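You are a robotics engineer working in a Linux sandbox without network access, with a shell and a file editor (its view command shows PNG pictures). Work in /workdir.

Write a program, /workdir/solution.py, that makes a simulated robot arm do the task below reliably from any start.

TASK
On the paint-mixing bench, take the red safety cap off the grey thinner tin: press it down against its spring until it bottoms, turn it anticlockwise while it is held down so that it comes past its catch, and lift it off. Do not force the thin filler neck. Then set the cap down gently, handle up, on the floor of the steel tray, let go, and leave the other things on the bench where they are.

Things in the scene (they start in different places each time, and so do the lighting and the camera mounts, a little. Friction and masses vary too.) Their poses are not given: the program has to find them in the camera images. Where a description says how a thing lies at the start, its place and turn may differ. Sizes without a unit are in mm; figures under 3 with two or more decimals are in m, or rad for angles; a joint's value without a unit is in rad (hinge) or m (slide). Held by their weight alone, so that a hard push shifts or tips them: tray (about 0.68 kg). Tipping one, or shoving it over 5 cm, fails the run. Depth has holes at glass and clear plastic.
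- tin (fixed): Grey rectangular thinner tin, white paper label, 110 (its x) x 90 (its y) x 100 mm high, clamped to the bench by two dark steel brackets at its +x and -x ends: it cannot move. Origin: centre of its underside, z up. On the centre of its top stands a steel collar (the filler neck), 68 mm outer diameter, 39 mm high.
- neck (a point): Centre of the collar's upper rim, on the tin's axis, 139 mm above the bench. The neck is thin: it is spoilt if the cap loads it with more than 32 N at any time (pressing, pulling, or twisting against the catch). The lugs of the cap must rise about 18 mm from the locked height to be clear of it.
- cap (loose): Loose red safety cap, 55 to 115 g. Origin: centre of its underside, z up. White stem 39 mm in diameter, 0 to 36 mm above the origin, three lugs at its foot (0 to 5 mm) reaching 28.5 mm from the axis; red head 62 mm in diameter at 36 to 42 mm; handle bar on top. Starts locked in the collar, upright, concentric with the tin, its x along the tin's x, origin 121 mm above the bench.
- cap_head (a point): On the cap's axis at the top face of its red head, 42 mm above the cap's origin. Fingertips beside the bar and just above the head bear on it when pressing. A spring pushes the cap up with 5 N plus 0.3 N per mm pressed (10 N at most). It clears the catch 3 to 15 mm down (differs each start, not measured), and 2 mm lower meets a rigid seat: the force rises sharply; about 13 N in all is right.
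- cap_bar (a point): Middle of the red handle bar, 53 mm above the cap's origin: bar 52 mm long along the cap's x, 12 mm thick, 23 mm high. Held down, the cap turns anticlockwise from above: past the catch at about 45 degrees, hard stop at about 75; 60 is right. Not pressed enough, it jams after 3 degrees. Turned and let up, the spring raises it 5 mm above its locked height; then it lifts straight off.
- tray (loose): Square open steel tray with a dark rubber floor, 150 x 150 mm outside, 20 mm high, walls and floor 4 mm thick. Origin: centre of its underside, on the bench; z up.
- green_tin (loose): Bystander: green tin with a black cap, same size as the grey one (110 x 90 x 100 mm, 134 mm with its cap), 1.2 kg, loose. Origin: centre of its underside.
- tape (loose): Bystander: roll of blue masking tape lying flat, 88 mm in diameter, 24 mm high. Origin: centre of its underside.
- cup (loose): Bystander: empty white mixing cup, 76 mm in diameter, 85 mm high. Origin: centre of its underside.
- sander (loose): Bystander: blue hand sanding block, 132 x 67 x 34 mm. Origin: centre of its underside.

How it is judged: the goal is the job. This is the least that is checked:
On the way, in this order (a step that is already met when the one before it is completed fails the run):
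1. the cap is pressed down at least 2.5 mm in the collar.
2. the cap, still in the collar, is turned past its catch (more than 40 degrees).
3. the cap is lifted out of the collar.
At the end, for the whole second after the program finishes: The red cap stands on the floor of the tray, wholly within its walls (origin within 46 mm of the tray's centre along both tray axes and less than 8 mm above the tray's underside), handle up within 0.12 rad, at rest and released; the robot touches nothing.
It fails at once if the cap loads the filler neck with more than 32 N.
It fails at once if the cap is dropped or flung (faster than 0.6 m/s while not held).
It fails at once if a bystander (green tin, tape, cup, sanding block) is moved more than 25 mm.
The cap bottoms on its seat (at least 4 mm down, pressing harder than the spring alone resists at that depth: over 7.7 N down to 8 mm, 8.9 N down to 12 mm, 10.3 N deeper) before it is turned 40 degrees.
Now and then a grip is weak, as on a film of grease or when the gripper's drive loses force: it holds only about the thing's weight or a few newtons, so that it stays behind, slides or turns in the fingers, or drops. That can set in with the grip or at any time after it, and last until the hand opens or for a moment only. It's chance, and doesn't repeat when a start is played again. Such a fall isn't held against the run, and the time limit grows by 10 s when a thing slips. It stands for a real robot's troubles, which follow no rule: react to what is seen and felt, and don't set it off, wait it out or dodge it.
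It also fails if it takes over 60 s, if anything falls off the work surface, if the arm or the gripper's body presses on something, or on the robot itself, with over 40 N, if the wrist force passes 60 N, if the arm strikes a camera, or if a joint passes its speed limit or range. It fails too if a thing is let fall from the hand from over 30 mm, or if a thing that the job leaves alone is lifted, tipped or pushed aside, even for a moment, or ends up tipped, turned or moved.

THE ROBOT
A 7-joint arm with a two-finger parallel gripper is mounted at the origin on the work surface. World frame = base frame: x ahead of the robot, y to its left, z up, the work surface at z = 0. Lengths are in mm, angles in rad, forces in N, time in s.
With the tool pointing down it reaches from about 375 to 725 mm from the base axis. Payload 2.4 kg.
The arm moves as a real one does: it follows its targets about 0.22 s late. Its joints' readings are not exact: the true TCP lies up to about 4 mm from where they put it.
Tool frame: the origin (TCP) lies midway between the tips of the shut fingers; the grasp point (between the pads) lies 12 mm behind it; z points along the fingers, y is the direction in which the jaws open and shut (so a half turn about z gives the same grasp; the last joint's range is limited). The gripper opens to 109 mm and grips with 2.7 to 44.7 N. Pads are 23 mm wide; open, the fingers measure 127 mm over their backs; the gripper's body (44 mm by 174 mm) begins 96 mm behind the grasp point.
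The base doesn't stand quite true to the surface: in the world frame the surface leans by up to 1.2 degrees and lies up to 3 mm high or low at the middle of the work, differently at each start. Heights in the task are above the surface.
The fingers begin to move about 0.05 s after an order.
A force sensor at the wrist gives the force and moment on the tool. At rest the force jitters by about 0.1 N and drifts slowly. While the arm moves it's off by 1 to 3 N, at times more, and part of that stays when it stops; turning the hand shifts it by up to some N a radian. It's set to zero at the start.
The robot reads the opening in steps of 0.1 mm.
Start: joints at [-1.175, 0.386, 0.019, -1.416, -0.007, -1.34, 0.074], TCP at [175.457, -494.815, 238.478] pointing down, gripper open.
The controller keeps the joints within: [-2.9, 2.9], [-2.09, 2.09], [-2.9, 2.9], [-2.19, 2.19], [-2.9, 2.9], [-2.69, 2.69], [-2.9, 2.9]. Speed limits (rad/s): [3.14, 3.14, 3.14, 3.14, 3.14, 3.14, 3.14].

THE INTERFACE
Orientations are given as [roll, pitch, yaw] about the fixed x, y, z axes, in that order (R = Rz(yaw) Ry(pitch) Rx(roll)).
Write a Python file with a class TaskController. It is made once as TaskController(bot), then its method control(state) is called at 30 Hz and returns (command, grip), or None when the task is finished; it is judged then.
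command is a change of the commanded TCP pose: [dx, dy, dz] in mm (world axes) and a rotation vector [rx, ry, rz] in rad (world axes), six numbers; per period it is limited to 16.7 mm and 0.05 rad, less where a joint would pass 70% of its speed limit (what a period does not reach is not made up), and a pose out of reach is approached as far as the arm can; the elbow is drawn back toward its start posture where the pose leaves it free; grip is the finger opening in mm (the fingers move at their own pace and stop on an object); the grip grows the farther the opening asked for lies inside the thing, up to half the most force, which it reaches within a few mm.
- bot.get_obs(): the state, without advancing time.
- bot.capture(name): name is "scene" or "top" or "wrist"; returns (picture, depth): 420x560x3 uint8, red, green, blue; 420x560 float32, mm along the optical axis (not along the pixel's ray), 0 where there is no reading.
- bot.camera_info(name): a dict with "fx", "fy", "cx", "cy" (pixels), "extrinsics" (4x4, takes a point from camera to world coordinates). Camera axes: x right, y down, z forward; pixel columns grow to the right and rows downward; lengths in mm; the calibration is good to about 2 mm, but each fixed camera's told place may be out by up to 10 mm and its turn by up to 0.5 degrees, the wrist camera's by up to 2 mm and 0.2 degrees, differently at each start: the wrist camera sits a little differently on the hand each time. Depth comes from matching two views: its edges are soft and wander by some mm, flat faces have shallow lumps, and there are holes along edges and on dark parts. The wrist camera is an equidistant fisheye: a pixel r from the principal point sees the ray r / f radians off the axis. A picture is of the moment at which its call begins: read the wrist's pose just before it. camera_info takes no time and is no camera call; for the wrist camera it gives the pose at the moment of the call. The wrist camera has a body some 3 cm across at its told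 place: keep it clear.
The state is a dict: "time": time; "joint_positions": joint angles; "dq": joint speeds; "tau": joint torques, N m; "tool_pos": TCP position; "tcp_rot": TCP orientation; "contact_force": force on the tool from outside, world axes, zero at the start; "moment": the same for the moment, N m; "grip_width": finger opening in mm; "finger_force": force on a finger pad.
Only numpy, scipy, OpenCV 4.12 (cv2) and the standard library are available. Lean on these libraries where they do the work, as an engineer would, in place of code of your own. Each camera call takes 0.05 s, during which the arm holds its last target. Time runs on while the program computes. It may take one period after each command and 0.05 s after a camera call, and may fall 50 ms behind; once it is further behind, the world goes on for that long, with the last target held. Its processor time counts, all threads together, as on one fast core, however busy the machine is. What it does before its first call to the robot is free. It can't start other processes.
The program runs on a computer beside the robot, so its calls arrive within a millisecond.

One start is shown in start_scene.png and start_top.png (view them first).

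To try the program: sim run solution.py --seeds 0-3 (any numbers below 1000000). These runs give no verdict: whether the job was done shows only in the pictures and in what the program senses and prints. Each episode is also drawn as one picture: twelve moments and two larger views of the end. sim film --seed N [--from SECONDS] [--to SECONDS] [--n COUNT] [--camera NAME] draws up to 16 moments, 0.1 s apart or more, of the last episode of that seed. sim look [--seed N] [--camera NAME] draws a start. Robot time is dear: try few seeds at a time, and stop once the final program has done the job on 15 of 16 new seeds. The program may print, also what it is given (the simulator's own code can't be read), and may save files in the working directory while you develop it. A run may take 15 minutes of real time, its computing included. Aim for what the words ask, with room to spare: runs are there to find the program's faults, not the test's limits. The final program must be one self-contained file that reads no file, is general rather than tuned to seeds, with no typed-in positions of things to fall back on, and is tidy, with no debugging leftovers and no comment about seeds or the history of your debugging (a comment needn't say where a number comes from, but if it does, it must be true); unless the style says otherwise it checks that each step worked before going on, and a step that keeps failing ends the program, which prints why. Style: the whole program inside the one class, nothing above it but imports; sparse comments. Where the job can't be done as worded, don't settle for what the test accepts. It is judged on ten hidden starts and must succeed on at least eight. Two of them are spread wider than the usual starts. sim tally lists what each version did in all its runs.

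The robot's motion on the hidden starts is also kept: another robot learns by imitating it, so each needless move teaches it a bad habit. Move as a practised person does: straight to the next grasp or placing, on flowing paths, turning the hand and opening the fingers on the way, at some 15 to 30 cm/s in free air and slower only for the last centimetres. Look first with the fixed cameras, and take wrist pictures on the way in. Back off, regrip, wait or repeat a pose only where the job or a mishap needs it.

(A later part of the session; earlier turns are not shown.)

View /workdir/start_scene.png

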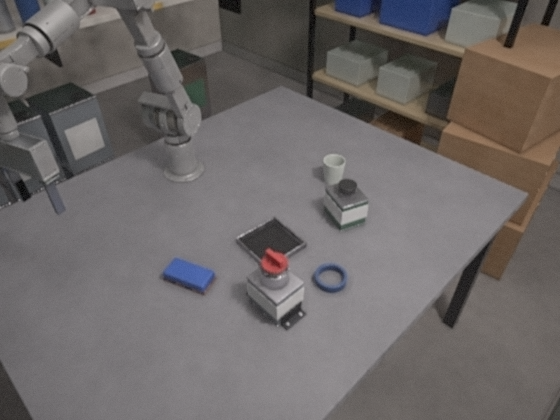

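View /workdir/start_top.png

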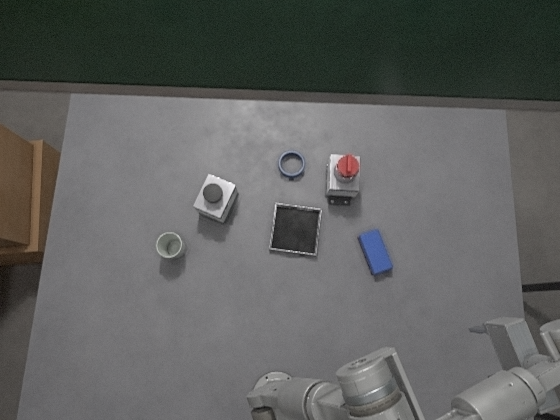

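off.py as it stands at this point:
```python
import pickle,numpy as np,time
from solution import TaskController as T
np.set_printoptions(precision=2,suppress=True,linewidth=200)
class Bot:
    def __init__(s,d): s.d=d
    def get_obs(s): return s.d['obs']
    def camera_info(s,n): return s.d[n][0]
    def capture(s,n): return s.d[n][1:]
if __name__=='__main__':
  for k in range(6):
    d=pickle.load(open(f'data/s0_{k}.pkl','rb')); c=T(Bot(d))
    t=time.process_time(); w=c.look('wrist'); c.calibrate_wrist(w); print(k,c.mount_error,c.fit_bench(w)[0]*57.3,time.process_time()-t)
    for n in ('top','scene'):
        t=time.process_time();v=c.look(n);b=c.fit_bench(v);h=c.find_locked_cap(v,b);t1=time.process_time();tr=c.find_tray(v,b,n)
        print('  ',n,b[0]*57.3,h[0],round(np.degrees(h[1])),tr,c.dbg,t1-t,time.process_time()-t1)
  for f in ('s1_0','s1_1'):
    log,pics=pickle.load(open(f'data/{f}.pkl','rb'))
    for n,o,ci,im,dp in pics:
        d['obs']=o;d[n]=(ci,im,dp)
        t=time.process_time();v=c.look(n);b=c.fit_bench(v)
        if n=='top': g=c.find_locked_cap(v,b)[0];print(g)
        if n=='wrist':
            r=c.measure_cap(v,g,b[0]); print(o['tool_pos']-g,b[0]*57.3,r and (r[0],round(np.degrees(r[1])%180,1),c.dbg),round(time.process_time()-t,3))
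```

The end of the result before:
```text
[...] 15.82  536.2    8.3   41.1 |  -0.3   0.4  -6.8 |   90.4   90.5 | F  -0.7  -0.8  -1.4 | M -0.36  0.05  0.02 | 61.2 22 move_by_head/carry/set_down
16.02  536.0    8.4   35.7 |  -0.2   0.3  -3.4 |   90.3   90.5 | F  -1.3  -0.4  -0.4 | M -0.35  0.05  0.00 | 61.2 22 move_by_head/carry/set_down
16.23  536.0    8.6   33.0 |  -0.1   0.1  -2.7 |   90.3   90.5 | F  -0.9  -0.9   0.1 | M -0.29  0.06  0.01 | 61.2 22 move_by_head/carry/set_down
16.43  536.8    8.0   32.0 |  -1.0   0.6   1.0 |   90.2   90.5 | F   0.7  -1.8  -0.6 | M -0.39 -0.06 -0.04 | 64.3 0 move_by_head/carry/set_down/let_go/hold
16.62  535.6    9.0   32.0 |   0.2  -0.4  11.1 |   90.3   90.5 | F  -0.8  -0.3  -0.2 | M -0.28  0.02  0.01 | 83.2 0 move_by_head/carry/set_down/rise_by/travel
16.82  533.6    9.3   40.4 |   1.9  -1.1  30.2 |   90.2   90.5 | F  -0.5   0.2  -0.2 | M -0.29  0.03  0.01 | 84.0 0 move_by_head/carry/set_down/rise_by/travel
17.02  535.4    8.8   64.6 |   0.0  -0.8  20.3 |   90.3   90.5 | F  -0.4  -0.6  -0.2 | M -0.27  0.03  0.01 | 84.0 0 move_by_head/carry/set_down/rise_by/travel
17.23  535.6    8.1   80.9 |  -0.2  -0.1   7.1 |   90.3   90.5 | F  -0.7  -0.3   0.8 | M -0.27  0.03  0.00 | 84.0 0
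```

```bash
cd /workdir; cat > off2.py <<'E'
import pickle,numpy as np,time,sys,cv2
from off import Bot,T
np.set_printoptions(precision=2,suppress=True,linewidth=200)
log,pics,me=pickle.load(open(f'data/{sys.argv[1]}.pkl','rb'))
d={'obs':pics[0][1]}
for n,o,ci,im,dp in pics[::-1]: d[n]=(ci,im,dp)
d.setdefault('scene',d['top'])
c=T(Bot(d)); c.survey()
out=[]
for n,o,ci,im,dp in pics[2:]:
    if n!='wrist':continue
    d['obs']=o;d[n]=(ci,im,dp); c.state=o
    v=c.look(n)
    if c.locked_head is None and np.linalg.norm(o['tool_pos']-c.head)<90:
        c.up,c.bench_offset=c.fit_bench(v); c.locked_head=c.measure_upright_cap(v,c.head)[0]; e=c.surveyed_head-c.locked_head; c.tray=c.tray-e;c.overview=c.overview-e
    if o['time']<float(sys.argv[2]): continue
    p=c.find_red(v,300); t=time.process_time()
    r=c.fit_fallen_cap(v,p) if p is not None else None
    print('%.2f'%o['time'],o['tool_pos'],p,c.red_on_bench(v).sum(),r and (r[0],c.height(r[0]),np.degrees(np.arccos(r[1][2,2])),r[1][:,0]),'%.2f s'%(time.process_time()-t))
    if r:
        c.head,c.axis=r[0],r[1][:,2]; c.heights=c.map_heights(v); t=time.process_time()
        try: print('   plan',c.plan_righting(),time.process_time()-t)
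        except RuntimeError as e: print('  ',e)
        h=cv2.applyColorMap(np.clip(np.sqrt(c.heights)*21,0,255).astype(np.uint8),cv2.COLORMAP_JET)
        i=np.rint((c.head[:2]-c.MAP_CORNER)/c.CELL).astype(int); h[i[0],i[1]]=255
        out.append(np.hstack([im[:,:,::-1],cv2.resize(h[:140,::][::-1,::-1],None,fx=3,fy=3,interpolation=0)]))
if out: cv2.imwrite('a.png',np.vstack(out[-3:]))
E
OMP_NUM_THREADS=1 python3 off2.py r18011534 9.8
```

View /workdir/a.png

```text
10.23 [460.26 192.73  91.47] [486.66  64.92  30.77] 670 None 0.05 s
10.48 [459.91 192.04  87.99] [489.68  58.27  30.86] 457 None 0.02 s
10.73 [459.41 191.72  87.12] [489.47  57.86  30.81] 472 None 0.02 s
12.85 [492.4   57.49 190.57] [482.53  60.04  30.91] 1035 (array([467.8 ,  50.04,  25.42]), np.float64(23.781595290494728), np.float64(178.523124903146), array([-0.92, -0.4 ,  0.01])) 2.66 s
   the fallen cap lies where the hand cannot right it
13.10 [492.77  59.22 190.24] [482.6   59.52  30.94] 1014 None 1.20 s
15.30 [485.79  58.67 190.66] [480.33  67.82  31.07] 867 None 1.04 s
15.55 [485.45  58.15 190.76] [479.63  67.77  31.03] 861 (array([467.76,  49.03,  25.22]), np.float64(23.581411526478057), np.float64(178.9471217555999), array([0.16, 0.99, 0.  ])) 1.03 s
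   the fallen cap lies where the hand cannot right it
```

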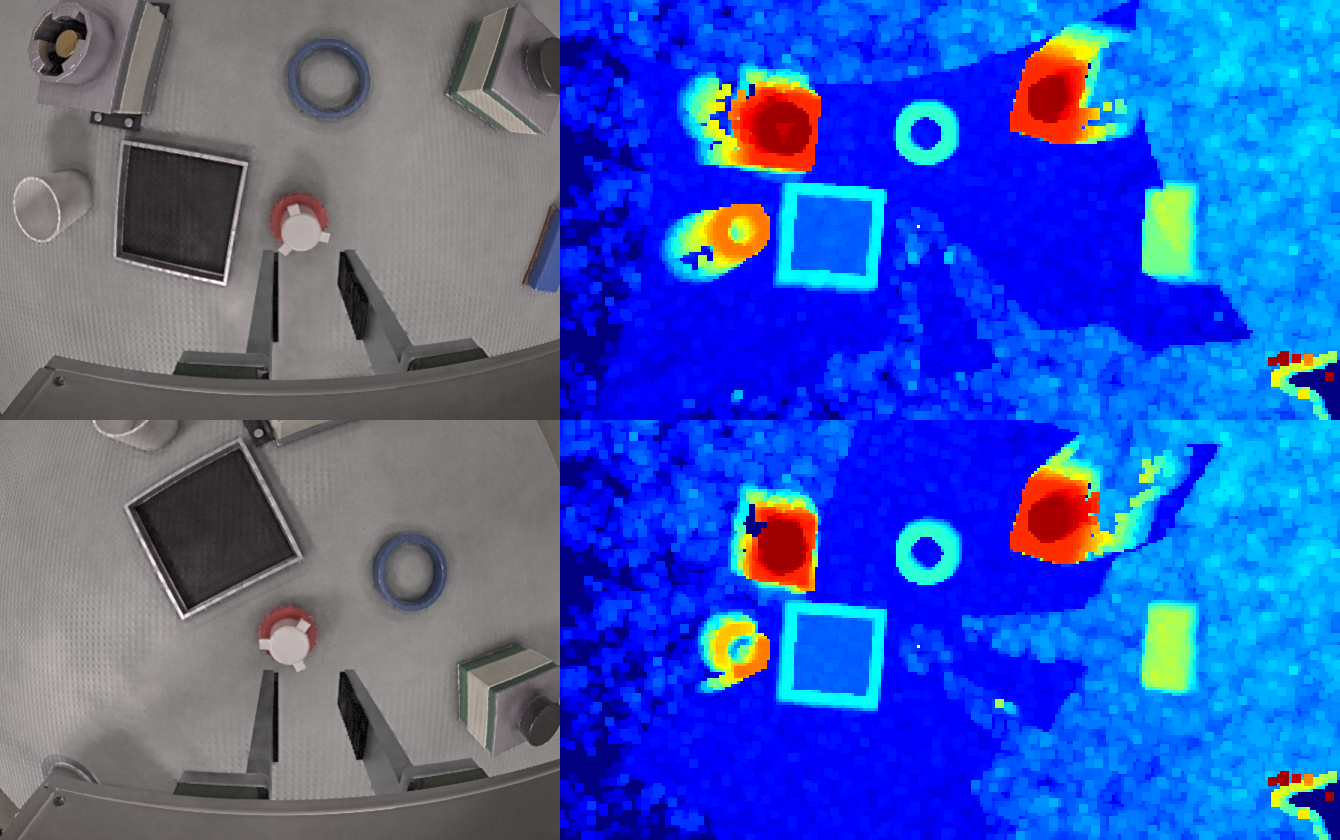

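```bash
cd /workdir; cat > v4.py <<'E'
import pickle,numpy as np,cv2,glob
res=[]
for f in sorted(glob.glob('data/r*.pkl')):
    log,pics,me=pickle.load(open(f,'rb'))
    worst=0
    for n,o,ci,im,dp in pics:
        r,g,b=cv2.split(im);ot=cv2.max(g,b);ex=cv2.subtract(r,ot)
        m=(ex>ot//2)&(ex>20)
        k,l,st,ce=cv2.connectedComponentsWithStats(m.astype(np.uint8))
        o_=np.argsort(-st[1:,4])[:3]+1
        print(f[5:-4],n,'%.1f'%o['time'],[(int(st[i,4]),np.median(im[l==i],0).astype(int).tolist()) for i in o_]) if (n=='top' or (len(o_)>1 and st[o_[1],4]>100)) else 0
E
python3 v4.py
```

```text
r17112829 top 0.0 [(404, [134, 60, 59]), (14, [59, 38, 21]), (3, [55, 34, 17])]
r17112829 wrist 3.6 [(3421, [152, 74, 74]), (139, [84, 54, 38]), (34, [62, 40, 25])]
r17112829 wrist 5.0 [(4623, [150, 72, 72]), (174, [84, 55, 38]), (40, [60, 37, 24])]
r17112829 wrist 6.5 [(6730, [124, 56, 57]), (122, [84, 55, 38]), (43, [60, 39, 25])]
r17112829 wrist 7.5 [(6161, [96, 43, 43]), (124, [84, 55, 38]), (36, [60, 38, 24])]
r17112829 wrist 16.4 [(5397, [114, 51, 51]), (495, [62, 29, 29])]
r17112829 wrist 19.8 [(5384, [119, 53, 53]), (502, [61, 27, 27])]
r17123408 top 0.0 [(389, [156, 69, 67]), (14, [71, 46, 25]), (3, [64, 42, 23])]
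r17597497 top 0.1 [(385, [143, 66, 65]), (47, [78, 51, 33]), (22, [74, 48, 32])]
r17597539 top 0.0 [(410, [121, 54, 53])]
r17626172 top 0.0 [(369, [118, 60, 59])]
r17919630 top 0.1 [(405, [134, 61, 61])]
r18011534 top 0.0 [(393, [141, 68, 67])]
r18011534 wrist 3.4 [(3982, [154, 70, 70]), (126, [60, 39, 23]), (10, [63, 41, 26])]
r18011534 wrist 3.7 [(4443, [147, 69, 68]), (159, [61, 40, 24]), (12, [62, 41, 25])]
r18020484 top 0.0 [(416, [135, 61, 61])]
r18020484 wrist 12.7 [(9885, [99, 39, 38]), (129, [92, 53, 53]), (2, [54, 33, 32])]
r18020484 wrist 17.2 [(6493, [148, 64, 64]), (381, [45, 21, 22])]
r18064176 top 0.1 [(400, [136, 61, 59])]
```

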